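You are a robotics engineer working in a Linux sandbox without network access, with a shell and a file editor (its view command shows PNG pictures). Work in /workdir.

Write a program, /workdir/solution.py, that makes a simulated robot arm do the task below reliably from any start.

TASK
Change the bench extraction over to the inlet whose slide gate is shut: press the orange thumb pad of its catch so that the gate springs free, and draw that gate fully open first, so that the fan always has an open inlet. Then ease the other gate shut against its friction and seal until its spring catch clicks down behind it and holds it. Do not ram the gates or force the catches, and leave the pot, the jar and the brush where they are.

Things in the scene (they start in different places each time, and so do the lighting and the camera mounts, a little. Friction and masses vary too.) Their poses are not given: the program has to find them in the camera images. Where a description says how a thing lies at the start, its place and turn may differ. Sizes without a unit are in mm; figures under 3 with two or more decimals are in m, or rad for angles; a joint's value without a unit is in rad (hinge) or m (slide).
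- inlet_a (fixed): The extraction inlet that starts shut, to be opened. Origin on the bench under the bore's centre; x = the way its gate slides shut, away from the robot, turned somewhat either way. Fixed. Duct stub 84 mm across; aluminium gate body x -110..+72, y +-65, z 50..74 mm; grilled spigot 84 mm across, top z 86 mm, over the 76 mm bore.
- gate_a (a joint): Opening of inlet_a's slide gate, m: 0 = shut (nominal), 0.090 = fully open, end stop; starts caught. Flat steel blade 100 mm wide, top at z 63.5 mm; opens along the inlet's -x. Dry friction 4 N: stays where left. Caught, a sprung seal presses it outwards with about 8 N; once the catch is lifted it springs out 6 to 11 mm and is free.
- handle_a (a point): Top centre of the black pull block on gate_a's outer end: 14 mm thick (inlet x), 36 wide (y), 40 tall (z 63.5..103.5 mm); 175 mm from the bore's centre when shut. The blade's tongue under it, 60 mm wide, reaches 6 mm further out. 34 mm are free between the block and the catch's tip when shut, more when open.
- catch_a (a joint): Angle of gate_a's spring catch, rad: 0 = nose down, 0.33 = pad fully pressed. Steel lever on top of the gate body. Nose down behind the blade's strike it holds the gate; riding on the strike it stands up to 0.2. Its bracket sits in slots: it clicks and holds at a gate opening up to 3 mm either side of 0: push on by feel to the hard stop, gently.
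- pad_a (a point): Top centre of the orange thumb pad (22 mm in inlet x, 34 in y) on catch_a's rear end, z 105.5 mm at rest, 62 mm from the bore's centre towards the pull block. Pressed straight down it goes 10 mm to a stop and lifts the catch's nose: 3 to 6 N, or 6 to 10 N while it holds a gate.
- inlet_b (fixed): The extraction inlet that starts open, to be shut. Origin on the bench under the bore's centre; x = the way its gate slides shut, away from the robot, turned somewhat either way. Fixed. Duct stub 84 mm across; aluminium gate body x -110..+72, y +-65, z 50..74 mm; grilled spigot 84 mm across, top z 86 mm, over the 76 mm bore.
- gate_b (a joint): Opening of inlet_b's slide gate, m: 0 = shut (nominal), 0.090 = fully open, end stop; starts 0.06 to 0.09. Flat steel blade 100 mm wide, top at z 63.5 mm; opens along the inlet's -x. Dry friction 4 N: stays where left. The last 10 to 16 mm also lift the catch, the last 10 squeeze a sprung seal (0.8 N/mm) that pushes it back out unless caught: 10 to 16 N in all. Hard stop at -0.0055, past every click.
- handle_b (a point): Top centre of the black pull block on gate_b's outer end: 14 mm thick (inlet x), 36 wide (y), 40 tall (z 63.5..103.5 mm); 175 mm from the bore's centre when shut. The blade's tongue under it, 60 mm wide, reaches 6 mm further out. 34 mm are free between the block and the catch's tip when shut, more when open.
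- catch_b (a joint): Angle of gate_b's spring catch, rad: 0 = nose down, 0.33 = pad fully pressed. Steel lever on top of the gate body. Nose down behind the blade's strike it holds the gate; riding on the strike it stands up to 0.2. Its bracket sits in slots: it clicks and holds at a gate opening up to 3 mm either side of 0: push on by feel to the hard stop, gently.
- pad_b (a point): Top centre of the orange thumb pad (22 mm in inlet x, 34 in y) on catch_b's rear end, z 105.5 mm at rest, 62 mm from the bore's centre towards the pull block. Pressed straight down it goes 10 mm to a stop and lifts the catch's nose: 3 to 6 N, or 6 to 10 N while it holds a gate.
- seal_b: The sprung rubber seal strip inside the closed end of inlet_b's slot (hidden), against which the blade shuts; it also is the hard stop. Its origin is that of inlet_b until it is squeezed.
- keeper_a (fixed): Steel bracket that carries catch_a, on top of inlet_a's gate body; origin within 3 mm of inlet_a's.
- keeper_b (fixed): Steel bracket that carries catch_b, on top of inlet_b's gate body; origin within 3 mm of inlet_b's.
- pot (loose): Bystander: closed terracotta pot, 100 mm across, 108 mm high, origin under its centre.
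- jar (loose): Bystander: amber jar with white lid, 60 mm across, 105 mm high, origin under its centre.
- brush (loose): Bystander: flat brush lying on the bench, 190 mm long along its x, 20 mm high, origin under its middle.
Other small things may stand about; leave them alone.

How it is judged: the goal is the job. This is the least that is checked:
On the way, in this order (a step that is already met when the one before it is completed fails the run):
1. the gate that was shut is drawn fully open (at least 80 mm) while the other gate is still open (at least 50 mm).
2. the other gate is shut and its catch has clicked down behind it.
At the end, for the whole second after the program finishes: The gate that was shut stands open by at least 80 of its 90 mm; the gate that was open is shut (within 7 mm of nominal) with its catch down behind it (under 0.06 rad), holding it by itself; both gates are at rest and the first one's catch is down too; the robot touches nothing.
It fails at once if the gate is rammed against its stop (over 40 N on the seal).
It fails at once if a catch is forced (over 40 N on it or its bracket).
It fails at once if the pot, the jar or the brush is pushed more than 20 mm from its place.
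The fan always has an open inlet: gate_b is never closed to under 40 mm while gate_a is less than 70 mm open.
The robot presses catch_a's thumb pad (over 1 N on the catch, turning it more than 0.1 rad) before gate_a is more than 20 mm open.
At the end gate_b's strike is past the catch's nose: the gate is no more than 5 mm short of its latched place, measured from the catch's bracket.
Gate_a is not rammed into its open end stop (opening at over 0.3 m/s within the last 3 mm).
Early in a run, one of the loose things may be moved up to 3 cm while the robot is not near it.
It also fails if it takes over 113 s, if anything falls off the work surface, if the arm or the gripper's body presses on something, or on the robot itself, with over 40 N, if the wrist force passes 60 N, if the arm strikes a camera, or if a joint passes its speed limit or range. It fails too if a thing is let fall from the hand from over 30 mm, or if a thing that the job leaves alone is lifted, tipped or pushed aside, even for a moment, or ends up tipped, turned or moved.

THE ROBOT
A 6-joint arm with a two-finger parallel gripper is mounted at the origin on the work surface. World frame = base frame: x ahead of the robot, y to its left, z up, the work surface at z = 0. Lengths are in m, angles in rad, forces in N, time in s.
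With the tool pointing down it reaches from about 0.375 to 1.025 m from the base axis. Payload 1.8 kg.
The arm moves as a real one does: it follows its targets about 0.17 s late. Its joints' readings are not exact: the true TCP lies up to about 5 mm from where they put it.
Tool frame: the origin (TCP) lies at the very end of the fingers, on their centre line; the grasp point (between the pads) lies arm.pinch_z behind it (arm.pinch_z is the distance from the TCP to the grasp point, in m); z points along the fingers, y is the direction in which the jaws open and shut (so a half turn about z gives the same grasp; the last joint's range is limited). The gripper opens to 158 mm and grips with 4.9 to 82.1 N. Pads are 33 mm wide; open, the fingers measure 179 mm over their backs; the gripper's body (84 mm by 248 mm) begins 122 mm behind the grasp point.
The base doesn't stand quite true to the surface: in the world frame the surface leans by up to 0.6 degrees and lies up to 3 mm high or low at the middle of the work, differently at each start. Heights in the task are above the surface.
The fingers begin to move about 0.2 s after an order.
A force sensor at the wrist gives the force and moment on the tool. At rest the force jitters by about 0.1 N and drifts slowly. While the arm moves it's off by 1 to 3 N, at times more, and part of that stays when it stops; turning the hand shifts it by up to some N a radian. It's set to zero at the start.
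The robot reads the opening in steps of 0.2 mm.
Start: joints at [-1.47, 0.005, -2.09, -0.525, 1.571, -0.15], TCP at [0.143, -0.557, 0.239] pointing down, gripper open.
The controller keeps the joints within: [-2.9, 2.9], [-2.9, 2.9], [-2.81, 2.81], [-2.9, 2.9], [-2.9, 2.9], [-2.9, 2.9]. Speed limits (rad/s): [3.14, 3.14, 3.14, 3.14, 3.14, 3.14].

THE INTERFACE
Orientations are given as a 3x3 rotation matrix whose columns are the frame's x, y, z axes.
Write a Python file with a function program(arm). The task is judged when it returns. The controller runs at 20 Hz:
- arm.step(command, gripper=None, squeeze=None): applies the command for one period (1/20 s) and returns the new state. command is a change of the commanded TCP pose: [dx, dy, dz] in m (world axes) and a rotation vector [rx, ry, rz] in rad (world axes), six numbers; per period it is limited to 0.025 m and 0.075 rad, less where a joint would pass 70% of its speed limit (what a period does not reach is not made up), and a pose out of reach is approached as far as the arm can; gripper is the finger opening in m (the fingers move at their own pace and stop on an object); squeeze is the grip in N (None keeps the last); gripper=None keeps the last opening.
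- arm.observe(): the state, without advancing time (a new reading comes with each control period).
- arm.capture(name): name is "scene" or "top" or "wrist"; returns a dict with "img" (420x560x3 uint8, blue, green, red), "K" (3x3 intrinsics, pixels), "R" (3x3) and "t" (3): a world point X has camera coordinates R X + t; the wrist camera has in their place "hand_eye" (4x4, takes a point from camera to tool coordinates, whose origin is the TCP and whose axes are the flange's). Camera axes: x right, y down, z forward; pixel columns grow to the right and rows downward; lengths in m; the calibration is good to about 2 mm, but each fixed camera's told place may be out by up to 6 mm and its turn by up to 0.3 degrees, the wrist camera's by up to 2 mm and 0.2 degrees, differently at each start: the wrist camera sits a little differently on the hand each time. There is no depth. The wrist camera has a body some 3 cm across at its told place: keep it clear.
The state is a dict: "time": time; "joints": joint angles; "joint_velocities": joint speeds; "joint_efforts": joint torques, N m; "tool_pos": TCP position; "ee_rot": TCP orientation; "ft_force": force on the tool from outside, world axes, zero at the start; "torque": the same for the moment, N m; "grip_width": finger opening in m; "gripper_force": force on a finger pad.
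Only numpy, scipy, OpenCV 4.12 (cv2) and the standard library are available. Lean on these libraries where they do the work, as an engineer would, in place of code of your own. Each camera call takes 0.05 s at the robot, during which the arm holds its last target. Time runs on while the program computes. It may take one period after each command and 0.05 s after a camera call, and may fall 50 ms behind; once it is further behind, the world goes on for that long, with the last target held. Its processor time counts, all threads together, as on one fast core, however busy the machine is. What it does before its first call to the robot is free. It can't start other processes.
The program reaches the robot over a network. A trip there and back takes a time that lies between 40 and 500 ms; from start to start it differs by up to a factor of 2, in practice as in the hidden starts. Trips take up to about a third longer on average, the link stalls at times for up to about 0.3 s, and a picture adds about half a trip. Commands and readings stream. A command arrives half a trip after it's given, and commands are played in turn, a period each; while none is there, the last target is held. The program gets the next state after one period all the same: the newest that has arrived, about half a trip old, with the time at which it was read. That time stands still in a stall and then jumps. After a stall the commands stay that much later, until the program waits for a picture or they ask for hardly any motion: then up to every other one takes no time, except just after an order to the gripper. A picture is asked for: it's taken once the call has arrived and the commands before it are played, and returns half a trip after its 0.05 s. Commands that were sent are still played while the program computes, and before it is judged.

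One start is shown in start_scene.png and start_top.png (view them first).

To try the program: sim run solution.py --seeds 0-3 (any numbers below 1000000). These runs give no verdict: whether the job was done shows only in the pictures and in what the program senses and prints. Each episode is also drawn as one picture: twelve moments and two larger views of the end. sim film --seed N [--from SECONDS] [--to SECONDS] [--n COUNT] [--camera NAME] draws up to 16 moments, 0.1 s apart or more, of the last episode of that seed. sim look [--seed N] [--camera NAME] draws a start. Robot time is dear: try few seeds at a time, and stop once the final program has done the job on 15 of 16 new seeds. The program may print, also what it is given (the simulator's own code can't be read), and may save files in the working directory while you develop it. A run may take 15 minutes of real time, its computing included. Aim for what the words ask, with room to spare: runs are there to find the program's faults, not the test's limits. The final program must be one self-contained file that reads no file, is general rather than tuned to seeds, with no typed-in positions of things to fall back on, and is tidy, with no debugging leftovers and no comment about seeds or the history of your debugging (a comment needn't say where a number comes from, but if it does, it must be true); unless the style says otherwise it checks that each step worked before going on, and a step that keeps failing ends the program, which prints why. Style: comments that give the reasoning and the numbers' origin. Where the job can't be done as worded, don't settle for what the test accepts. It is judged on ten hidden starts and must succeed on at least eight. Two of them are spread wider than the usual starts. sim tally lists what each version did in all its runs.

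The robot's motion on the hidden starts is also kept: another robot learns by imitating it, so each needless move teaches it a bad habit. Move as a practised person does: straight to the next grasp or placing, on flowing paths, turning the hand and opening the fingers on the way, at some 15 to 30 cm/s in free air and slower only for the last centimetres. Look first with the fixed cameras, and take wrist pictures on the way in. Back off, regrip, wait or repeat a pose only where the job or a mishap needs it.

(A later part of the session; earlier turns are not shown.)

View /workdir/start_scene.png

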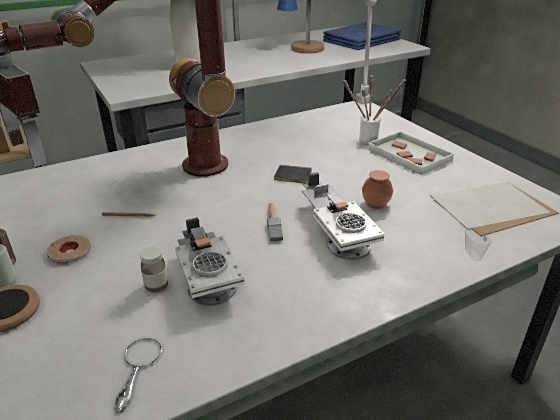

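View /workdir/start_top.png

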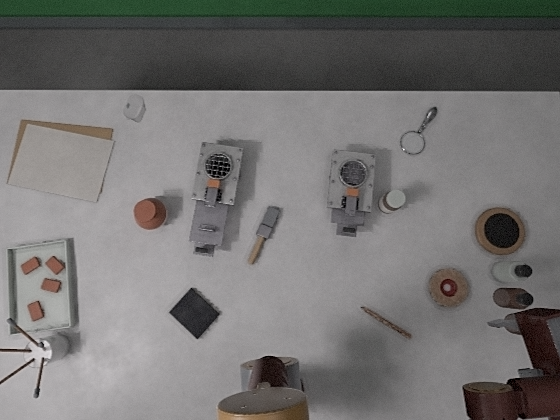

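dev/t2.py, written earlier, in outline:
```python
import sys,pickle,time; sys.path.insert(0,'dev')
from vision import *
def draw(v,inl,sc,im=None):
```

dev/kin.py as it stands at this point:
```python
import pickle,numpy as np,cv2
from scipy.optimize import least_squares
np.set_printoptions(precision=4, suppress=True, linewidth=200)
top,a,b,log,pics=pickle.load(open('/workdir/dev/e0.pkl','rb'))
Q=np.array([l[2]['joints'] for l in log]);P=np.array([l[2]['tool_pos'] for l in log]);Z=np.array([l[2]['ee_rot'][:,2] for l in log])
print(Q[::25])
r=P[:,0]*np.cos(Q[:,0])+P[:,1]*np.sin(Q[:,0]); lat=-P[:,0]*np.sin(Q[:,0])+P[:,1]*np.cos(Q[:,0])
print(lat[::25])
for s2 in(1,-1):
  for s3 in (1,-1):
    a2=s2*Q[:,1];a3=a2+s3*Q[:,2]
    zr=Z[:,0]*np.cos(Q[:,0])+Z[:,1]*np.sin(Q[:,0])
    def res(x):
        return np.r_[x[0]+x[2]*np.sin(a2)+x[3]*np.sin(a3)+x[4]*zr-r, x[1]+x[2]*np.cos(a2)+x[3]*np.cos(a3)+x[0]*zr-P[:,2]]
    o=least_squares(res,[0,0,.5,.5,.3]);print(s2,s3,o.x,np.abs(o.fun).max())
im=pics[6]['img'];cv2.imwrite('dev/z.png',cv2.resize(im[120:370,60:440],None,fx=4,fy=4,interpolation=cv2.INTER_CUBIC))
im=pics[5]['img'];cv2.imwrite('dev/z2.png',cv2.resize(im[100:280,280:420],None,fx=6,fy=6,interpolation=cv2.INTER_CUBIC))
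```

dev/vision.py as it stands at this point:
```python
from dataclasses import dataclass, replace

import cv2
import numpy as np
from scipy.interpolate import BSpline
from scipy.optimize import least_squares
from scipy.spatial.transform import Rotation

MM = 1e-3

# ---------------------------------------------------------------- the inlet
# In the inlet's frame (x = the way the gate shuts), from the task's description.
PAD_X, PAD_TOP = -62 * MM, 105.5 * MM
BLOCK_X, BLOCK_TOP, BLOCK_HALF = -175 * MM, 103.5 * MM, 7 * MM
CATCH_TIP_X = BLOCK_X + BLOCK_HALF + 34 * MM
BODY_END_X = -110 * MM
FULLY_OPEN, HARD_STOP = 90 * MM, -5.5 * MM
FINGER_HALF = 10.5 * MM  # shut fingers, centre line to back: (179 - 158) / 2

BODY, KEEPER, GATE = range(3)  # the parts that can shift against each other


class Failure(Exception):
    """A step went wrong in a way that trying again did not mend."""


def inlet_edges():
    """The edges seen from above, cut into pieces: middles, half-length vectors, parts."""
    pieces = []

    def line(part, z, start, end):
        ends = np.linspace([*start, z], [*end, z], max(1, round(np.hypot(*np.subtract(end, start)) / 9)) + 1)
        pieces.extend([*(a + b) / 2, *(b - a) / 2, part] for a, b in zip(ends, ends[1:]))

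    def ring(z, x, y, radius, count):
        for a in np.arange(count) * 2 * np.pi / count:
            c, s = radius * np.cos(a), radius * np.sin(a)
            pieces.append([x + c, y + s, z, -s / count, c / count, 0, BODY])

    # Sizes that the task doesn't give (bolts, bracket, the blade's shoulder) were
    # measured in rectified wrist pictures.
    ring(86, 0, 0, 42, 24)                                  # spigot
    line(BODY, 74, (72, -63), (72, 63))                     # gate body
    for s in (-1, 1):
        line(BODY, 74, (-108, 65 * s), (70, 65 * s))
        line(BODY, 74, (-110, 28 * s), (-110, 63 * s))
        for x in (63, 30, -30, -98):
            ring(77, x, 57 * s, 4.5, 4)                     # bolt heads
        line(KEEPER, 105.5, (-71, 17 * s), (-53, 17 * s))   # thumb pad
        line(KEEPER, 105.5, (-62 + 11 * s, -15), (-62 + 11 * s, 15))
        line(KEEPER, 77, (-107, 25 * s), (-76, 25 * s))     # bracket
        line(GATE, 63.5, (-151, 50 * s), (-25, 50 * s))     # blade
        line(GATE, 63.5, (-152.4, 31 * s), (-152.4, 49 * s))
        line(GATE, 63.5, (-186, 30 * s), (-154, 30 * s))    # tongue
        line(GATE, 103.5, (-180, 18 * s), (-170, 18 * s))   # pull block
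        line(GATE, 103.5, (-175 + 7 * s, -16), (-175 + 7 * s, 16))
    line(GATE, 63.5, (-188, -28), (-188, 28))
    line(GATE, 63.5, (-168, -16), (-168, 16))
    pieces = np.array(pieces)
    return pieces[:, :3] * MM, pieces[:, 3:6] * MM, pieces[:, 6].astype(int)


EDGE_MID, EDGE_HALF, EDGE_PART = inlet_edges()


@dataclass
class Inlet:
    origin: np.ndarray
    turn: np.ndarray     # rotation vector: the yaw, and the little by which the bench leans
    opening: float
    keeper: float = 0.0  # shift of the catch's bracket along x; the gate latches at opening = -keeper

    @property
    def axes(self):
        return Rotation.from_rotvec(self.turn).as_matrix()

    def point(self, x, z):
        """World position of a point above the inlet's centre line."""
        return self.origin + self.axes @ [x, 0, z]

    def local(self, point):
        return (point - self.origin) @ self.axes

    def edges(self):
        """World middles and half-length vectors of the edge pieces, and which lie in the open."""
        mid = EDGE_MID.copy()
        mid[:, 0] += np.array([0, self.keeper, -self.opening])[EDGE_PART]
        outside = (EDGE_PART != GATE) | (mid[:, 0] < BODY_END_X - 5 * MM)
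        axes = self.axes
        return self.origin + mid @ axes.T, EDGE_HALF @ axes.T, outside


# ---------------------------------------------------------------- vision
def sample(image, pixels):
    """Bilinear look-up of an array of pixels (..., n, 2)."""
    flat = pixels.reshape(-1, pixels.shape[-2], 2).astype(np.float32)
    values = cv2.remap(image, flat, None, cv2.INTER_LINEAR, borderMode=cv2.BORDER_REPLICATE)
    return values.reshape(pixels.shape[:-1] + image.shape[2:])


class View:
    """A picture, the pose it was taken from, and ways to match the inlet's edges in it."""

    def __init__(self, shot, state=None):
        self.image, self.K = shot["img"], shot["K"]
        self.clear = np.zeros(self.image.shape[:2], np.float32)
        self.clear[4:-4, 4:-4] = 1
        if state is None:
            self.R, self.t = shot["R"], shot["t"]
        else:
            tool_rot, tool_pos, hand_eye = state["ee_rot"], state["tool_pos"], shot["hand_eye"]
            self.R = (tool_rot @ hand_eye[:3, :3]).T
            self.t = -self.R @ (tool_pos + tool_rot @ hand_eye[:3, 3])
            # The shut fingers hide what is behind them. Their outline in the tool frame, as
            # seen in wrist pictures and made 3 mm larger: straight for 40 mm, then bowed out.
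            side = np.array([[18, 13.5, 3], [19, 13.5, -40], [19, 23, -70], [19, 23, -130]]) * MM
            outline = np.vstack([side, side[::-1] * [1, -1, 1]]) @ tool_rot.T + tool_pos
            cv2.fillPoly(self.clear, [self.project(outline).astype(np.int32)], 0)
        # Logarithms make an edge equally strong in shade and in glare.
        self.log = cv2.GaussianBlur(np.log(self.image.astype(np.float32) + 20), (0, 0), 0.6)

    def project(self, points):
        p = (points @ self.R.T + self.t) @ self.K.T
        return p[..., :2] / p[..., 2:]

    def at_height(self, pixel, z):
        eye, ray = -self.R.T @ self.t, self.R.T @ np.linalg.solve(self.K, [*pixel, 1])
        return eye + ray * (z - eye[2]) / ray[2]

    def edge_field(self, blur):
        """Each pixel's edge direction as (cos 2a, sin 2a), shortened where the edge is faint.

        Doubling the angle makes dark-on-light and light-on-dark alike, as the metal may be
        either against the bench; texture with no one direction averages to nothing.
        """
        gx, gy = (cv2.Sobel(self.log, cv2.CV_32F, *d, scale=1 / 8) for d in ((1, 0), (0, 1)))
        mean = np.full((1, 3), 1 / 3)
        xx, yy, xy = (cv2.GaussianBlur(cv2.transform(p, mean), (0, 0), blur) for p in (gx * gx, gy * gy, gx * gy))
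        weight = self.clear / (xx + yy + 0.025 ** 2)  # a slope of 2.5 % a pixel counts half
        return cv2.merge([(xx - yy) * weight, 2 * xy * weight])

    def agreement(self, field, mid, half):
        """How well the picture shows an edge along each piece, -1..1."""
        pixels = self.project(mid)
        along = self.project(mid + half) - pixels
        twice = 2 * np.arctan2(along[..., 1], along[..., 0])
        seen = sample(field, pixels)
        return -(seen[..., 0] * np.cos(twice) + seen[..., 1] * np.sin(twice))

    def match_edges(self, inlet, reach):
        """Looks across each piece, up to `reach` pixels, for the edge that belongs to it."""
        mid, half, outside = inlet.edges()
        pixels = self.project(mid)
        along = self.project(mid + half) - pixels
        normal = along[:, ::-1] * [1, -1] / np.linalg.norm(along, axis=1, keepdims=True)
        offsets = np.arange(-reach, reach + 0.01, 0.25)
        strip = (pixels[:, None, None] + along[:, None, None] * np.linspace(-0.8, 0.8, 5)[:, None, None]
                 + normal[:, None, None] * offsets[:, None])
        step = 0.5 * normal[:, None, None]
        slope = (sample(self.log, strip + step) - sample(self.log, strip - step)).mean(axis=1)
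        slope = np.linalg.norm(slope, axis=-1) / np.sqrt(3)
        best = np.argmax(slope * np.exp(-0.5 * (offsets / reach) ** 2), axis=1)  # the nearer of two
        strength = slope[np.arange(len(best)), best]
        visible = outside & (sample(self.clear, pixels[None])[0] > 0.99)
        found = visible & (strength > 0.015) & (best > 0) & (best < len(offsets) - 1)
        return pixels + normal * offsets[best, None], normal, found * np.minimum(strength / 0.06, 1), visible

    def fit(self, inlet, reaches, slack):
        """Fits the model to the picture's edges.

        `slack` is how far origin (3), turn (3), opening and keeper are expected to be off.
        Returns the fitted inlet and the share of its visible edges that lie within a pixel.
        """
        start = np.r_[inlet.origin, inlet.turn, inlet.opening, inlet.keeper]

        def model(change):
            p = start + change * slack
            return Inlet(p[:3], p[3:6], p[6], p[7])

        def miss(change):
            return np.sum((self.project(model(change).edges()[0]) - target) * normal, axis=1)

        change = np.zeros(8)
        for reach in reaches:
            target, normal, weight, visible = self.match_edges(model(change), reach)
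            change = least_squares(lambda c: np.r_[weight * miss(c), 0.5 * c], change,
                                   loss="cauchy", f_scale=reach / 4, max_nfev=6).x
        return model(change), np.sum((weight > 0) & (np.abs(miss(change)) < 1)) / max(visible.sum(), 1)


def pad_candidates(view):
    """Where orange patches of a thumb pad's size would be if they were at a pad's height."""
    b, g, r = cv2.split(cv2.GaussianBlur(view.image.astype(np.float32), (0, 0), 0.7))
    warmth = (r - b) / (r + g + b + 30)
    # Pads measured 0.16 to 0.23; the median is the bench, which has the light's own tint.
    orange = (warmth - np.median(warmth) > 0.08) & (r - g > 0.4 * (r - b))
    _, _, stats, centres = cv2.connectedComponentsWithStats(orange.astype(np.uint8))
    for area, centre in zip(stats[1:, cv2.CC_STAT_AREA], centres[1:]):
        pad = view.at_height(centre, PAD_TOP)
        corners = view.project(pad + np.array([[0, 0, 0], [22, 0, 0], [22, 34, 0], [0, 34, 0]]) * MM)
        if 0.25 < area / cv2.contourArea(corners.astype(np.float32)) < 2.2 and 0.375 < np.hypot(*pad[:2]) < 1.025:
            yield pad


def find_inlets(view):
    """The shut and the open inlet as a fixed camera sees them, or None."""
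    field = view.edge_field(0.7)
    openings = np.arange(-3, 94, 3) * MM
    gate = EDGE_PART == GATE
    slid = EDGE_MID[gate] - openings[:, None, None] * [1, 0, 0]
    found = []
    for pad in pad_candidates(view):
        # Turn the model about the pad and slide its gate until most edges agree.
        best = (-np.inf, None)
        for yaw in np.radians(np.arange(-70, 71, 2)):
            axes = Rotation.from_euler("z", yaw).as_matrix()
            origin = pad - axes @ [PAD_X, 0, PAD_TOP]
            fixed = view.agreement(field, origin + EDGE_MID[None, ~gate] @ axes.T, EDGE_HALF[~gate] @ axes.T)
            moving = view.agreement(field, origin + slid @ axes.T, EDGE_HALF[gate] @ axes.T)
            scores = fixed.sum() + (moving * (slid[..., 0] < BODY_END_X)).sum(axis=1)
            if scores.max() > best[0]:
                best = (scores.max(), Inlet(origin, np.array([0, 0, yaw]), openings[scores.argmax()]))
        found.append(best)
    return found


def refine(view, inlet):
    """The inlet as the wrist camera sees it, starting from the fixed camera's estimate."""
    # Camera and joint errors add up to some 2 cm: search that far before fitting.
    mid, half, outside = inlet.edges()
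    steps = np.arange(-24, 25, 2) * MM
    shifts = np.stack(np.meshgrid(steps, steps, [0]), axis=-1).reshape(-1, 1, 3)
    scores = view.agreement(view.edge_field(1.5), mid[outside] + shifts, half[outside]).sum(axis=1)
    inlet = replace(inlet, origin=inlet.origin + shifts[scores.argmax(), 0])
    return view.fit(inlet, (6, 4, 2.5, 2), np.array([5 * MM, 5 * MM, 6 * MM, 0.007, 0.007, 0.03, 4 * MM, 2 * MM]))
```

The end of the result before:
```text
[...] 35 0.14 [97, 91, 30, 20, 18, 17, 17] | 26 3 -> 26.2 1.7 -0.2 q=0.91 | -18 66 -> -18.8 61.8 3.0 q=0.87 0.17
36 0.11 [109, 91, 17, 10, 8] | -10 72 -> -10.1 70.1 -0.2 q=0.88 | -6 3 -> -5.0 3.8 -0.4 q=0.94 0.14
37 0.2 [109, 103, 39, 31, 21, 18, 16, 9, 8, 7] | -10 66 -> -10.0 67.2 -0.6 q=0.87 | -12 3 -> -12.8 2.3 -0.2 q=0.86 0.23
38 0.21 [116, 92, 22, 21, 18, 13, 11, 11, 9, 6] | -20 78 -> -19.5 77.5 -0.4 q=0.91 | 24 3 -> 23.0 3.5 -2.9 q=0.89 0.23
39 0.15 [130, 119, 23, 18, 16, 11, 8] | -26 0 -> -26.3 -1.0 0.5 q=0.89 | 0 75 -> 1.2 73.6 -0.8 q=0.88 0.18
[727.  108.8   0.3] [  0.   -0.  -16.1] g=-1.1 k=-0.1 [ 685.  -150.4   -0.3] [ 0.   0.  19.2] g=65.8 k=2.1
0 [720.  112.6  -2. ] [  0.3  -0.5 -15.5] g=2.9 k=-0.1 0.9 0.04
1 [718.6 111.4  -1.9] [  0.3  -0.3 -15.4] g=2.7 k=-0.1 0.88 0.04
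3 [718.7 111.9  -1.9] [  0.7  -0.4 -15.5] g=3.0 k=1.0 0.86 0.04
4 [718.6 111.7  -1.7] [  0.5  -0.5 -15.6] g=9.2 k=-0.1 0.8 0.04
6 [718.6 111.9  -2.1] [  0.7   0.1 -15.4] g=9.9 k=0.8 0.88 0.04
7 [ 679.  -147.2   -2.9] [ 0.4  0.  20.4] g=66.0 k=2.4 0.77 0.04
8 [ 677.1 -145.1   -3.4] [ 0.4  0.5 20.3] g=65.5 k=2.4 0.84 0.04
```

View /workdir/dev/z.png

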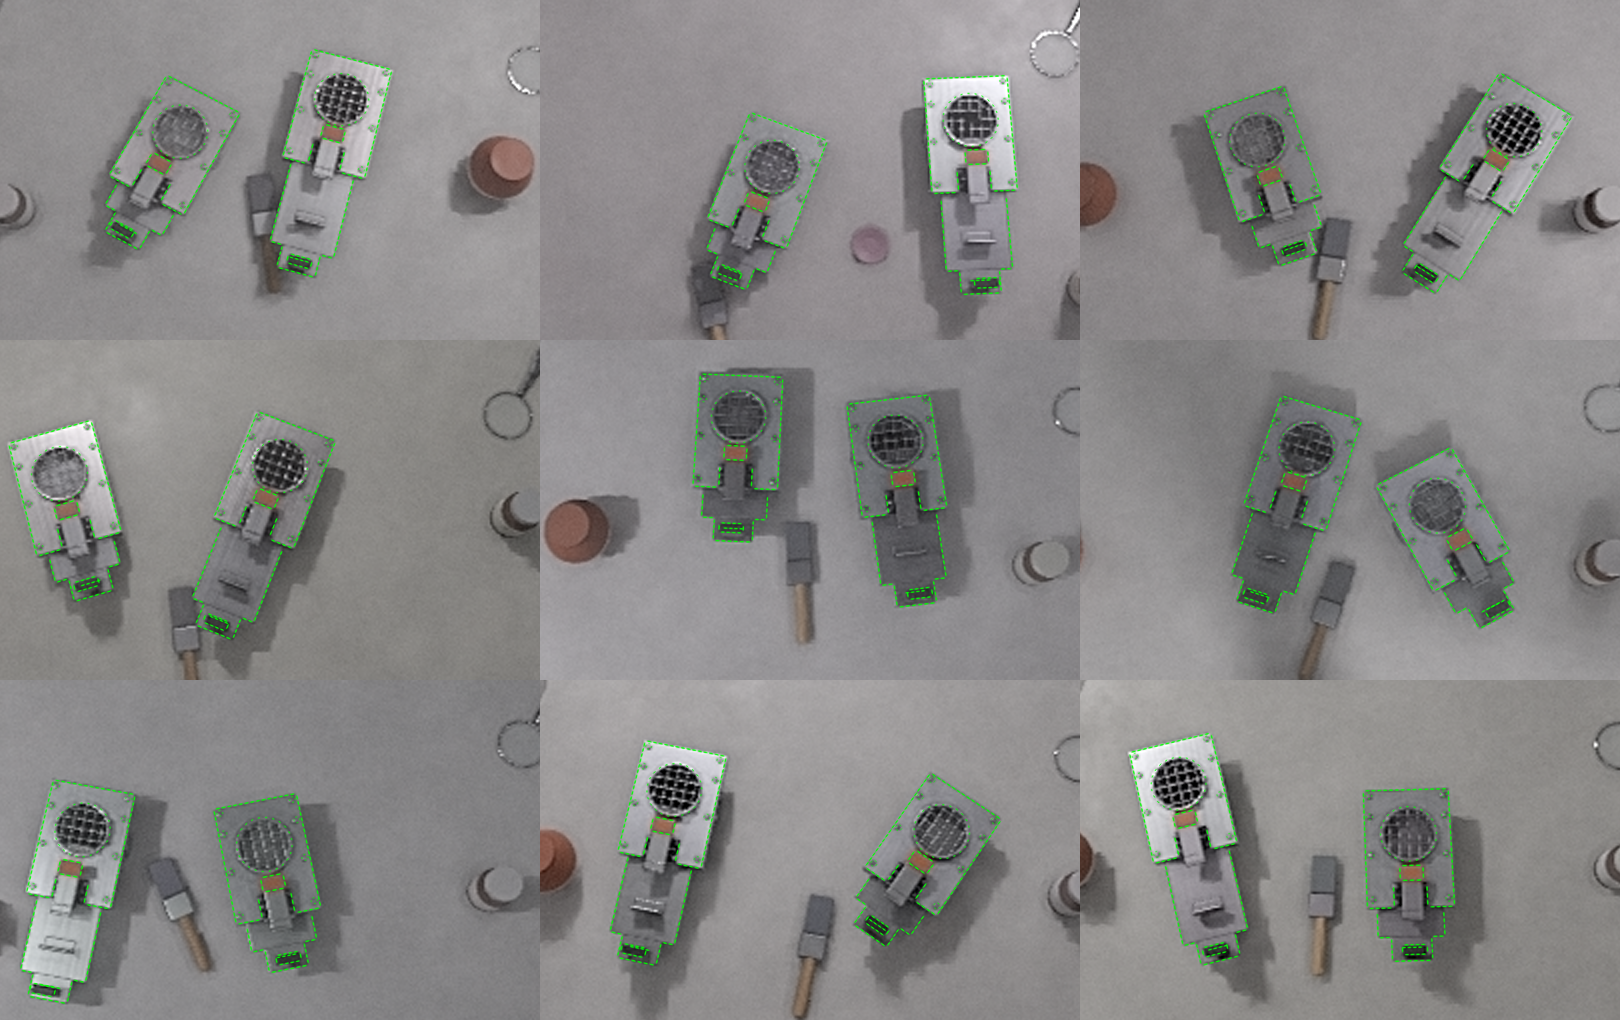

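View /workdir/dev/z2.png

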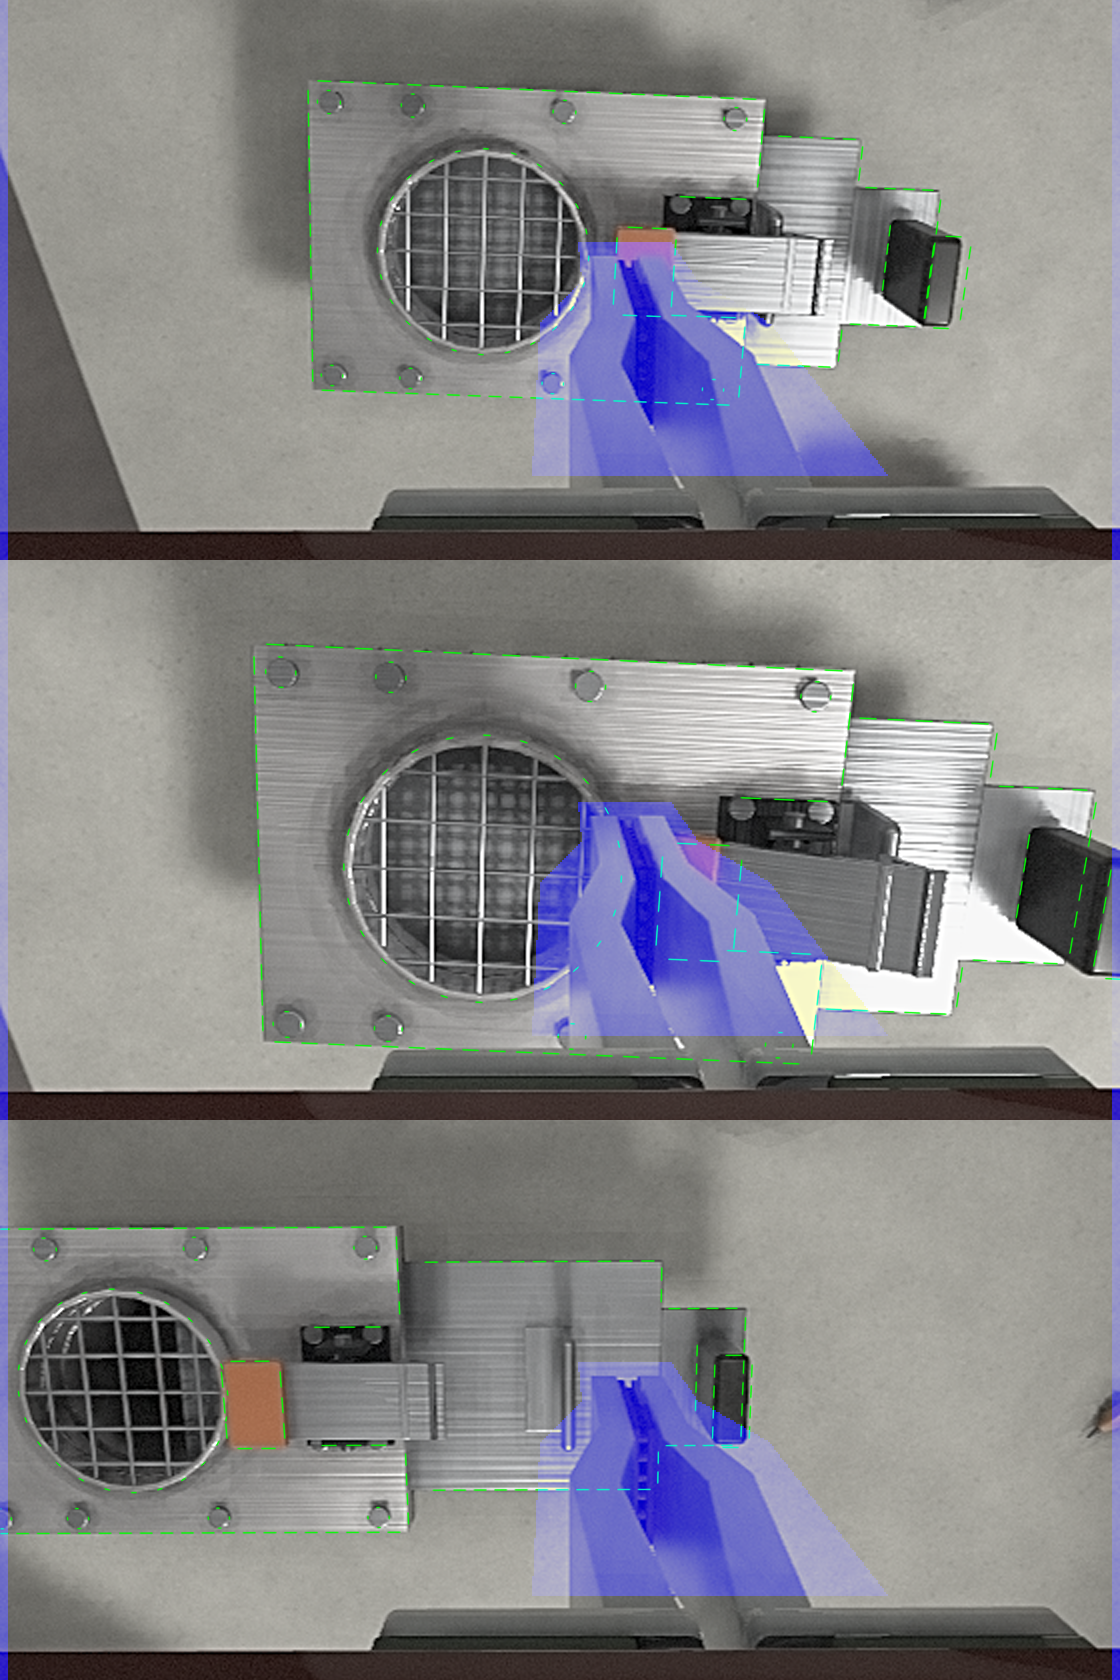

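```bash
cd /workdir; cat > dev/t3.py <<'E'
import sys,pickle,time; sys.path.insert(0,'dev')
from t2 import *
import vision
top,a,b,log,pics=pickle.load(open('/workdir/dev/e0.pkl','rb'))
A=Inlet(np.array([.7186,.1114,-.002]),np.radians([0,0,-15.4]),.002);B=Inlet(np.array([.677,-.145,-.003]),np.radians([0,0,20.3]),.066)
def grp(m,h,p):
    m=np.round(m*1e3,1)
    if p==0 and m[2]==86: return 'ring'
    if p==0 and m[2]==77: return 'bolt'
    return f'{p} z{m[2]} '+(f'y{m[1]}' if abs(h[0])>1e-6 else f'x{m[0]}')
G=np.array([grp(*x) for x in zip(EDGE_MID,EDGE_HALF,EDGE_PART)])
for k1 in (0,-.03,-.06,-.1,.03):
  print('k1',k1); tab={}
  for k,I in ((1,A),(3,A),(4,replace(A,opening=.009)),(6,replace(A,opening=.009)),(8,B)):
    sh=dict(pics[k]); sh['img']=cv2.undistort(sh['img'],sh['K'],np.array([k1,0,0,0.]))
    w=View(sh,sh['s']); j,q=refine(w,I)
    t,n,wt,vis=w.match_edges(j,4); m=j.edges()[0]; r=np.sum((t-w.project(m))*n,1)
    print(k,show(j),round(q,2),'mad',np.median(abs(r[wt>0])).round(3))
    dx=np.sum((w.project(m+j.axes[:,0]*1e-3)-w.project(m))*n,1);dy=np.sum((w.project(m+j.axes[:,1]*1e-3)-w.project(m))*n,1)
    for g in sorted(set(G)):
        s=(G==g)&(wt>0); d=dx if ' x' in g else dy if ' y' in g else dx*0+1.3
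        tab.setdefault(str(g),[]).append(np.median(r[s]/d[s]) if s.any() else np.nan)
  if k1 in(0,-.06):
    for g in tab: print('   ',g.ljust(20),np.array(tab[g]))
E
OMP_NUM_THREADS=1 python3 dev/t3.py
```

```text
k1 0
1 [718.7 111.5  -2. ] [  0.4  -0.3 -15.4] g=2.7 k=-0.0 0.89 mad 0.25
3 [718.7 111.9  -2. ] [  0.7  -0.5 -15.5] g=3.1 k=1.0 0.87 mad 0.25
4 [718.6 111.9  -1.7] [  0.7  -0.5 -15.5] g=9.2 k=-0.0 0.79 mad 0.25
6 [718.6 112.   -2.2] [  0.7   0.1 -15.4] g=10.0 k=0.8 0.86 mad 0.25
8 [ 676.6 -146.    -6.6] [-0.2  1.2 20.2] g=65.8 k=2.2 0.75 mad 0.5
    0 z74.0 x-110.0      [-0.1 -0.2  0.2 -0.3 -0.1]
    0 z74.0 x72.0        [0.1 0.2 0.2 0.1 nan]
    0 z74.0 y-65.0       [0. 0. 0. 0. 0.]
    0 z74.0 y65.0        [ 0.2  0.2 -0.2  0.1  0. ]
    1 z105.5 x-51.0      [ nan  nan  nan -0.2  1.5]
    1 z105.5 x-73.0      [ nan  0.2  nan  0.2 -0.2]
    1 z105.5 y-17.0      [ 0.4 -0.3 -0.9 -0.3  0.8]
    1 z105.5 y17.0       [ nan  nan  nan -0.6 -0.6]
    1 z77.0 y-25.0       [-0.4 -0.2 -0.3 -0.2 -0.2]
    1 z77.0 y25.0        [ nan  nan  nan  0.4 -1.8]
    2 z103.5 x-168.0     [-0.2 -0.2 -0.1  0.1 -0.3]
    2 z103.5 x-182.0     [nan nan nan 1.1 0.9]
    2 z103.5 y-18.0      [ 0.2  0.5  nan  0.2 -1.1]
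    2 z103.5 y18.0       [-0.8 -0.5  nan -0.8  nan]
    2 z63.5 x-152.4      [ 1.2  1.5  1.7 -1.  -0.4]
    2 z63.5 x-168.0      [ 0.  -0.1  0.  -1.3  0.2]
    2 z63.5 x-188.0      [ 0.   0.2  0.8 -0.4 -1.7]
    2 z63.5 y-30.0       [ 0.4  0.2  0.   0.2 -0.6]
    2 z63.5 y-50.0       [0.4 0.3 0.3 0.2 0.2]
    2 z63.5 y30.0        [ 0.   0.1  0.1 -1.1  nan]
    2 z63.5 y50.0        [0.5 0.  0.  nan 0.5]
    bolt                 [-0.2  0.   0.  -0.2  0.2]
    ring                 [2.3 2.5 0.1 2.  1. ]
k1 -0.03
1 [718.8 111.4  -1.5] [  0.4  -0.3 -15.4] g=3.6 k=0.0 0.9 mad 0.25
3 [718.8 111.5  -1.2] [  0.5  -0.5 -15.5] g=4.2 k=1.1 0.9 mad 0.25
4 [718.5 112.   -0.5] [  0.8  -0.4 -15.5] g=9.9 k=-0.0 0.75 mad 0.375
6 [719.7 111.1  -1.1] [  0.4  -0.7 -15.5] g=10.2 k=1.1 0.88 mad 0.25
8 [ 677.3 -147.4   -2.1] [-0.6  0.5 20. ] g=64.8 k=2.3 0.75 mad 0.75
k1 -0.06
1 [718.8 111.4  -0.8] [  0.5  -0.2 -15.5] g=4.2 k=-0.0 0.87 mad 0.25
3 [718.7 111.7   0.1] [  0.7  -0.4 -15.5] g=4.7 k=1.3 0.84 mad 0.25
4 [718.5 111.9   0.3] [  0.9  -0.3 -15.5] g=8.7 k=0.0 0.75 mad 0.5
6 [721.4 110.3   0.4] [  0.1  -2.1 -15.7] g=10.5 k=1.9 0.87 mad 0.25
8 [ 678.9 -148.2    1.4] [-1.  -0.5 19.8] g=64.8 k=2.5 0.74 mad 0.75
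    0 z74.0 x-110.0      [-0.3 -0.1  0.2 -0.4 -0.3]
    0 z74.0 x72.0        [0.1 0.2 0.2 0.  nan]
    0 z74.0 y-65.0       [0.  0.  0.1 0.  0.2]
    0 z74.0 y65.0        [ 0.  -0.2 -0.4  0.2 -0.2]
    1 z105.5 x-51.0      [ nan  nan  nan -0.2  1.5]
    1 z105.5 x-73.0      [ nan  0.   nan  0.2 -0.2]
    1 z105.5 y-17.0      [ 0.2 -0.5 -1.3 -0.4 -0.1]
    1 z105.5 y17.0       [ nan  nan  nan -0.6 -1.6]
    1 z77.0 y-25.0       [-0.4 -0.5 -0.5 -0.2 -0.4]
    1 z77.0 y25.0        [ nan  nan  nan  0.7 -2.6]
    2 z103.5 x-168.0     [-0.2 -0.2  0.1 -0.4  0.5]
    2 z103.5 x-182.0     [2.9 nan nan 0.  1.3]
    2 z103.5 y-18.0      [0.2 0.2 nan 0.2 0. ]
    2 z103.5 y18.0       [-0.4 -0.5  nan  0.   nan]
    2 z63.5 x-152.4      [ 2.   2.3 -0.2 -1.2 -0.3]
    2 z63.5 x-168.0      [ 0.3  0.4 -2.2 -3.1 -0.4]
    2 z63.5 x-188.0      [-0.2 -0.1 -0.2  2.3 -2.1]
    2 z63.5 y-30.0       [ 0.   0.2 -0.4  0.2 -0.7]
    2 z63.5 y-50.0       [ 0.2  0.2 -0.2  0.2  0.2]
    2 z63.5 y30.0        [ 0.1  0.1  0.4 -0.7  nan]
    2 z63.5 y50.0        [ 0.1  0.1  0.2  nan -0.9]
    bolt                 [-0.2 -0.2 -0.2 -0.2  0. ]
    ring                 [2.5 0.8 0.4 0.6 1.1]
k1 -0.1
1 [718.7 111.5   0.5] [  0.7  -0.  -15.4] g=2.2 k=0.0 0.84 mad 0.5
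3 [718.3 111.6   1.3] [  0.8   0.1 -15.4] g=2.8 k=0.9 0.82 mad 0.5
4 [719.2 110.9   1.6] [  0.3  -1.1 -15.5] g=10.7 k=-0.0 0.71 mad 0.5
6 [722.5 109.4   2.5] [ -0.2  -3.1 -15.9] g=11.0 k=2.2 0.86 mad 0.5
8 [ 679.3 -148.1    1.6] [-0.7 -0.6 19.7] g=65.5 k=2.7 0.69 mad 0.75
k1 0.03
1 [718.7 111.8  -2.7] [  0.6  -0.4 -15.4] g=2.1 k=-0.0 0.86 mad 0.25
3 [718.8 111.8  -2.7] [  0.6  -0.6 -15.5] g=2.4 k=1.0 0.87 mad 0.25
4 [718.6 111.7  -3. ] [  0.5  -0.4 -15.5] g=7.9 k=-0.0 0.8 mad 0.375
6 [717.5 112.5  -3.3] [  0.9   0.9 -15.3] g=9.5 k=0.6 0.85 mad 0.25
8 [ 676.4 -144.5   -6.5] [ 0.6  1.1 20.4] g=65.9 k=2.2 0.86 mad 0.5
```

```bash
cd /workdir; python3 - <<'E'
import re
s=open('dev/vision.py').read()
s=s.replace('''BODY, KEEPER, GATE = range(3)  # the parts that can shift against each other''','''BODY, WIRE, KEEPER, GATE = range(4)  # WIRE: the grille, thin bright lines rather than edges''')
s=s.replace('''    def ring(z, x, y, radius, count):''','''    def ring(part, z, x, y, radius, count):''').replace("c / count, 0, BODY])","c / count, 0, part])")
s=s.replace('''    ring(86, 0, 0, 42, 24)                                  # spigot
''','''    ring(WIRE, 86, 0, 0, 40.3, 24)                          # the spigot's rim
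    for at, half in ((-30, 20), (-15, 30), (0, 34), (15, 30), (30, 20)):
        line(WIRE, 85.5, (at, -half), (at, half))           # grille
        line(WIRE, 85.5, (-half, at), (half, at))
''').replace("ring(77, x,","ring(BODY, 77, x,")
s=s.replace("[0, self.keeper, -self.opening]","[0, 0, self.keeper, -self.opening]")
old=s[s.index("        step = 0.5 * normal"):s.index("        best = np.argmax(slope")]
s=s.replace(old,'''
        def profile(shift):
            return sample(self.log, strip + shift * normal[:, None, None]).mean(axis=1)

        step = np.linalg.norm(profile(0.5) - profile(-0.5), axis=-1) / np.sqrt(3)
        ridge = (profile(0) - np.maximum(profile(2), profile(-2))).mean(axis=-1) / 2
        slope = np.where(EDGE_PART[:, None] == WIRE, ridge, step)
''')
old=s[s.index("        change = np.zeros(8)"):s.index("        return model(change), np.sum")]
s=s.replace(old,'''        def cost(change):
            # A wrongly matched piece levels off instead of dragging the fit with it.
            off = miss(change)
            return np.r_[weight * off / np.hypot(1, 2.5 * off / reach), change]

        change = np.zeros(8)
        for reach in reaches:
            target, normal, weight, visible = self.match_edges(model(change), reach)
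            change = least_squares(cost, change, max_nfev=6).x
''')
s=s.replace("(6, 4, 2.5, 2)","(6, 4, 3, 2, 2)")
open('dev/vision.py','w').write(s)
s=open('dev/t3.py').read()
s=s.replace("p==0 and m[2]==86","p==1 and m[2]==86").replace("(0,-.03,-.06,-.1,.03)","(0,)").replace("(8,B))","(8,B),(8,replace(B,origin=B.origin+[.003,.002,.007],turn=B.turn+[0,0,.02])),(8,replace(B,origin=B.origin+[.003,.002,-.007],opening=.069)),(7,B))")
open('dev/t3.py','w').write(s)
E
OMP_NUM_THREADS=1 python3 dev/t3.py;OMP_NUM_THREADS=1 python3 dev/t2.py | cut -c1-170
```

```text
k1 0
1 [718.4 111.2  -1.5] [  0.3  -0.1 -15.4] g=2.4 k=-0.0 0.93 mad 0.25
3 [718.4 111.4  -1.6] [  0.3  -0.2 -15.5] g=2.7 k=0.9 0.93 mad 0.25
4 [718.4 111.4  -1.6] [  0.3  -0.2 -15.5] g=8.8 k=0.0 0.86 mad 0.25
6 [718.5 111.4  -1.5] [  0.4  -0.1 -15.4] g=9.4 k=1.3 0.9 mad 0.25
8 [ 677.3 -145.5   -2.8] [ 0.3  0.1 20.2] g=65.2 k=2.6 0.9 mad 0.25
8 [ 677.3 -145.5   -2.7] [ 0.3  0.1 20.2] g=65.2 k=2.7 0.9 mad 0.25
8 [ 677.6 -145.3   -3. ] [ 0.4 -0.  20.2] g=65.6 k=2.6 0.9 mad 0.25
7 [ 678.8 -147.5   -2.8] [ 0.4 -0.  20.3] g=65.7 k=2.6 0.87 mad 0.25
    0 z74.0 x-110.0      [0.1 0.  0.2 0.1 0.4 0.4 0.3 0.3]
    0 z74.0 x72.0        [ 0.   0.  -0.1  0.   nan  nan  nan  nan]
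    0 z74.0 y-65.0       [0.1 0.  0.  0.  0.  0.  0.  0. ]
    0 z74.0 y65.0        [0.2 0.2 0.  0.1 0.2 0.2 0.2 0. ]
    1 z85.5 x-15.0       [ 0.   0.   0.   0.2 -0.2 -0.2 -0.2 -0.2]
    1 z85.5 x-30.0       [0.2 0.2 nan 0.1 0.  0.1 0.  0.1]
    1 z85.5 x0.0         [ 0.   0.   0.  -0.2 -0.2 -0.2 -0.2 -0.2]
    1 z85.5 x15.0        [ 0.  -0.2  0.1  0.   0.   0.   0.   0. ]
    1 z85.5 x30.0        [ 0.2  0.1  0.  -0.1 -0.1 -0.1 -0.1 -0.2]
    1 z85.5 y-15.0       [ 0.   0.  -0.1  0.  -0.4 -0.4 -0.4  0. ]
    1 z85.5 y-30.0       [-0.1  0.   0.  -0.2  0.   0.  -0.1 -0.2]
    1 z85.5 y0.0         [ 0.  -0.1 -0.2 -0.2  0.   0.   0.  -0.2]
    1 z85.5 y15.0        [ 0.  -0.2 -0.2 -0.2  0.   0.   0.  -0.2]
    1 z85.5 y30.0        [ 0.  -0.1 -0.2 -0.2  0.   0.   0.1  0. ]
    2 z105.5 x-51.0      [ nan  nan  nan -0.2  1.5  1.5  1.5  1.7]
    2 z105.5 x-73.0      [nan 0.2 nan 0.2 0.  0.  0.2 0. ]
    2 z105.5 y-17.0      [ 0.2 -0.5 -1.3 -0.5  0.7  0.7  0.7  0.4]
    2 z105.5 y17.0       [ nan  nan  nan -0.8 -1.  -1.1 -1.  -1. ]
    2 z77.0 y-25.0       [-0.4 -0.4 -0.5 -0.2 -0.4 -0.4 -0.4 -0.4]
    2 z77.0 y25.0        [ nan  nan  nan  0.6 -2.2 -2.4 -2.2 -2.6]
    3 z103.5 x-168.0     [-0.3 -0.3 -0.1  0.   0.3  0.3  0.5  0.4]
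    3 z103.5 x-182.0     [nan nan nan 1.  1.1 1.1 1.3 1.3]
    3 z103.5 y-18.0      [ 0.2  0.3  nan  0.  -0.6 -0.6 -0.6 -1. ]
    3 z103.5 y18.0       [-1.  -0.9  nan -0.8  nan  nan  nan  nan]
    3 z63.5 x-152.4      [ 1.1  1.3  1.5 -0.4 -0.5 -0.5 -0.3 -0.1]
    3 z63.5 x-168.0      [ 0.  -0.1  0.1 -1.7  0.   0.   0.  -0.2]
    3 z63.5 x-188.0      [ 0.1  0.4  1.1  1.3 -2.1 -2.1 -2.1 -2.2]
    3 z63.5 y-30.0       [ 0.4  0.2  0.   0.2 -0.4 -0.4 -0.3 -0.6]
    3 z63.5 y-50.0       [0.4 0.5 0.3 0.4 0.2 0.2 0.2 0.2]
    3 z63.5 y30.0        [-0.1  0.  -0.1 -0.9  nan  nan  nan  nan]
    3 z63.5 y50.0        [ 0.2 -0.1  0.   nan  0.2  0.2  0.2  0. ]
    bolt                 [-0.2  0.   0.  -0.2 -0.2 -0.2 -0.2 -0.2]
    ring                 [-0.2 -0.1  0.  -0.2 -0.3 -0.3 -0.3 -0.4]
0 0.21 [118, 91, 46, 27, 18, 17, 17, 16, 11, 9] | 20 69 -> 19.8 69.1 0.1 q=0.78 | -16 0 -> -16.5 2.0 -0.4 q=0.76 0.24
1 0.17 [110, 108, 35, 25, 19, 9, 9, 7] | -8 69 -> -7.7 71.0 -0.3 q=0.88 | 16 0 -> 16.5 0.3 -0.3 q=0.68 0.2
2 0.15 [113, 103, 44, 23, 20, 17, 14] | -6 78 -> -6.4 77.7 0.0 q=0.84 | -36 0 -> -35.7 0.5 0.3 q=0.80 0.19
3 0.19 [141, 99, 30, 24, 24, 23, 19, 18, 6] | 14 90 -> 13.0 90.9 0.2 q=0.83 | 0 3 -> 0.3 2.4 -0.8 q=0.71 0.22
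4 0.18 [132, 98, 32, 25, 24, 22, 19, 8] | -30 69 -> -29.6 68.7 0.3 q=0.84 | -8 0 -> -8.3 -1.4 0.2 q=0.74 0.21
5 0.17 [110, 110, 38, 27, 23, 11, 10, 9] | -6 0 -> -5.3 0.2 -0.2 q=0.70 | -12 87 -> -12.4 87.7 -0.4 q=0.86 0.21
6 0.17 [101, 92, 19, 14, 7, 7, 4] | 0 0 -> 0.2 1.0 -1.0 q=0.74 | -6 81 -> -5.8 83.2 -0.5 q=0.77 0.21
7 0.15 [138, 102, 27, 19, 10, 8, 7] | -12 78 -> -12.7 78.9 -0.7 q=0.85 | -36 3 -> -35.7 3.1 -0.2 q=0.75 0.18
8 0.1 [105, 104, 15, 9] | -10 3 -> -10.4 3.2 0.1 q=0.64 | 4 69 -> 4.8 73.2 -0.5 q=0.81 0.13
9 0.13 [122, 98, 31, 30, 21, 21] | 26 78 -> 25.8 82.1 -1.1 q=0.84 | 28 0 -> 27.3 0.5 -0.4 q=0.82 0.17
10 0.18 [124, 92, 36, 26, 17, 16, 14, 8] | 6 87 -> 6.0 88.5 -0.4 q=0.83 | -28 -3 -> -28.6 -2.1 -0.5 q=0.76 0.21
11 0.22 [100, 99, 29, 24, 21, 20, 20, 16, 8, 8, 7] | -36 84 -> -36.0 82.8 -0.5 q=0.79 | -10 0 -> -10.1 -0.2 -0.4 q=0.68 0.26
12 0.17 [118, 115, 23, 17, 13, 7, 6, 6] | -10 75 -> -9.1 75.3 -1.0 q=0.83 | -4 3 -> -3.4 0.8 -0.2 q=0.67 0.2
13 0.16 [122, 87, 32, 29, 21, 21, 12] | -12 69 -> -11.4 72.0 -1.5 q=0.84 | 10 0 -> 10.3 2.0 -0.5 q=0.73 0.2
14 0.1 [113, 112, 10, 5] | -4 3 -> -4.8 4.0 -0.3 q=0.64 | 6 78 -> 7.0 80.0 -0.3 q=0.80 0.13
15 0.13 [130, 101, 27, 24, 23, 21] | -16 87 -> -16.3 86.8 -0.6 q=0.82 | -30 3 -> -29.2 0.9 -0.8 q=0.67 0.17
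16 0.24 [121, 90, 28, 26, 24, 24, 21, 21, 16, 11, 7] | 12 87 -> 12.7 88.1 -1.1 q=0.82 | 22 3 -> 21.9 0.5 -0.4 q=0.67 0.27
17 0.15 [100, 98, 32, 29, 18, 17, 13] | -4 3 -> -3.7 4.6 -0.1 q=0.73 | 6 60 -> 5.5 63.9 -1.3 q=0.75 0.18
18 0.15 [111, 100, 30, 27, 23, 20, 16] | 14 60 -> 13.4 58.4 0.5 q=0.80 | 6 0 -> 5.4 2.1 0.2 q=0.70 0.18
19 0.13 [125, 125, 26, 22, 17, 7] | -8 -3 -> -7.9 -1.6 -0.2 q=0.66 | 4 78 -> 4.3 79.0 -0.1 q=0.81 0.16
20 0.22 [114, 91, 42, 34, 21, 20, 17, 14, 9, 9] | 18 84 -> 18.2 85.0 -0.4 q=0.79 | 2 -3 -> 1.4 -2.3 -0.9 q=0.75 0.25
21 0.14 [114, 93, 36, 22, 21, 5] | 16 3 -> 15.2 4.7 -0.1 q=0.62 | -22 87 -> -22.6 84.6 0.4 q=0.86 0.17
22 0.19 [117, 90, 36, 22, 20, 20, 15, 11, 5] | -16 90 -> -16.2 89.0 -0.5 q=0.85 | -20 6 -> -19.6 5.2 -0.6 q=0.78 0.22
23 0.13 [142, 108, 33, 21, 6, 6] | -18 69 -> -17.9 69.8 -0.1 q=0.78 | 0 3 -> -0.5 1.8 -0.4 q=0.73 0.16
24 0.27 [113, 95, 32, 30, 23, 21, 21, 20, 19, 17, 8, 7, 6] | 0 81 -> 0.0 80.0 -0.1 q=0.80 | -12 0 -> -11.7 1.9 0.1 q=0.73 0.3
25 0.15 [138, 92, 28, 25, 22, 22, 21] | 2 78 -> 1.1 76.0 -0.8 q=0.82 | -22 0 -> -21.8 -0.5 -0.4 q=0.76 0.18
26 0.09 [122, 93, 21, 16] | -4 69 -> -3.8 67.3 0.9 q=0.81 | 8 -3 -> 7.7 -1.6 -1.1 q=0.81 0.12
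27 0.13 [103, 80, 14, 7, 7, 6] | -10 75 -> -10.6 72.5 -0.2 q=0.81 | -36 3 -> -36.0 1.2 -0.5 q=0.69 0.16
28 0.15 [123, 98, 23, 21, 9, 8, 3] | 28 75 -> 28.4 70.8 0.5 q=0.83 | 14 0 -> 13.7 -1.2 -0.2 q=0.73 0.18
29 0.19 [110, 108, 24, 21, 16, 15, 14, 7, 6] | 26 75 -> 25.5 71.2 0.4 q=0.79 | -22 3 -> -21.9 3.3 -1.3 q=0.74 0.22
30 0.21 [111, 97, 23, 23, 21, 15, 13, 10, 8, 7] | -34 90 -> -34.1 87.5 -0.0 q=0.81 | 18 0 -> 17.8 2.6 -0.9 q=0.70 0.24
31 0.09 [104, 91, 31, 7] | -32 66 -> -32.1 63.0 -0.0 q=0.80 | -24 3 -> -23.7 -0.9 -0.5 q=0.73 0.12
32 0.15 [117, 106, 31, 17, 12, 8, 6] | 12 81 -> 11.3 82.6 0.3 q=0.81 | 4 3 -> 4.4 4.2 0.1 q=0.70 0.19
33 0.23 [100, 89, 34, 25, 22, 19, 16, 13, 10, 9, 7] | 2 3 -> 1.7 5.4 -0.7 q=0.70 | -12 84 -> -12.9 86.0 -1.3 q=0.74 0.26
34 0.11 [129, 96, 26, 22, 21] | 24 90 -> 24.9 87.9 0.5 q=0.86 | 2 0 -> 2.1 -0.2 -0.3 q=0.69 0.14
35 0.15 [104, 96, 29, 22, 20, 19, 19] | 26 3 -> 26.4 3.9 -0.5 q=0.73 | -18 66 -> -18.7 66.0 0.7 q=0.77 0.18
36 0.11 [112, 94, 18, 14, 9] | -10 72 -> -10.2 71.1 -0.2 q=0.81 | -6 3 -> -5.1 4.3 -0.3 q=0.70 0.14
37 0.2 [117, 109, 40, 33, 22, 20, 20, 10, 8, 7] | -10 66 -> -9.8 67.7 -0.7 q=0.82 | -12 3 -> -12.8 2.7 -0.2 q=0.73 0.23
38 0.21 [125, 92, 22, 21, 21, 13, 10, 10, 8, 7] | -20 78 -> -19.5 78.0 -0.6 q=0.83 | 24 3 -> 22.8 3.2 -0.6 q=0.79 0.24
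39 0.16 [133, 119, 23, 23, 17, 10, 9] | -26 0 -> -26.2 -0.2 -0.2 q=0.61 | 0 75 -> 1.1 74.1 -0.6 q=0.80 0.19
[727.  109.3   0.1] [ -0.  -0. -16.] g=-1.6 k=-0.0 [ 685.2 -149.8   -0.1] [-0.  -0.  19.3] g=66.4 k=0.2
0 [719.6 112.4  -1.4] [  0.2  -0.2 -15.5] g=2.3 k=-0.0 0.94 0.06
1 [718.4 111.2  -1.4] [  0.2  -0.1 -15.4] g=2.3 k=-0.0 0.93 0.05
3 [718.3 111.4  -1.6] [  0.3  -0.2 -15.4] g=2.5 k=0.8 0.93 0.05
4 [718.4 111.4  -1.6] [  0.3  -0.2 -15.5] g=8.9 k=-0.0 0.87 0.06
6 [718.5 111.4  -1.5] [  0.4  -0.2 -15.4] g=11.2 k=1.3 0.9 0.06
7 [ 678.8 -147.5   -2.7] [ 0.3 -0.1 20.3] g=65.8 k=2.6 0.87 0.06
8 [ 677.3 -145.5   -2.7] [ 0.3  0.1 20.2] g=65.3 k=2.6 0.89 0.05
```

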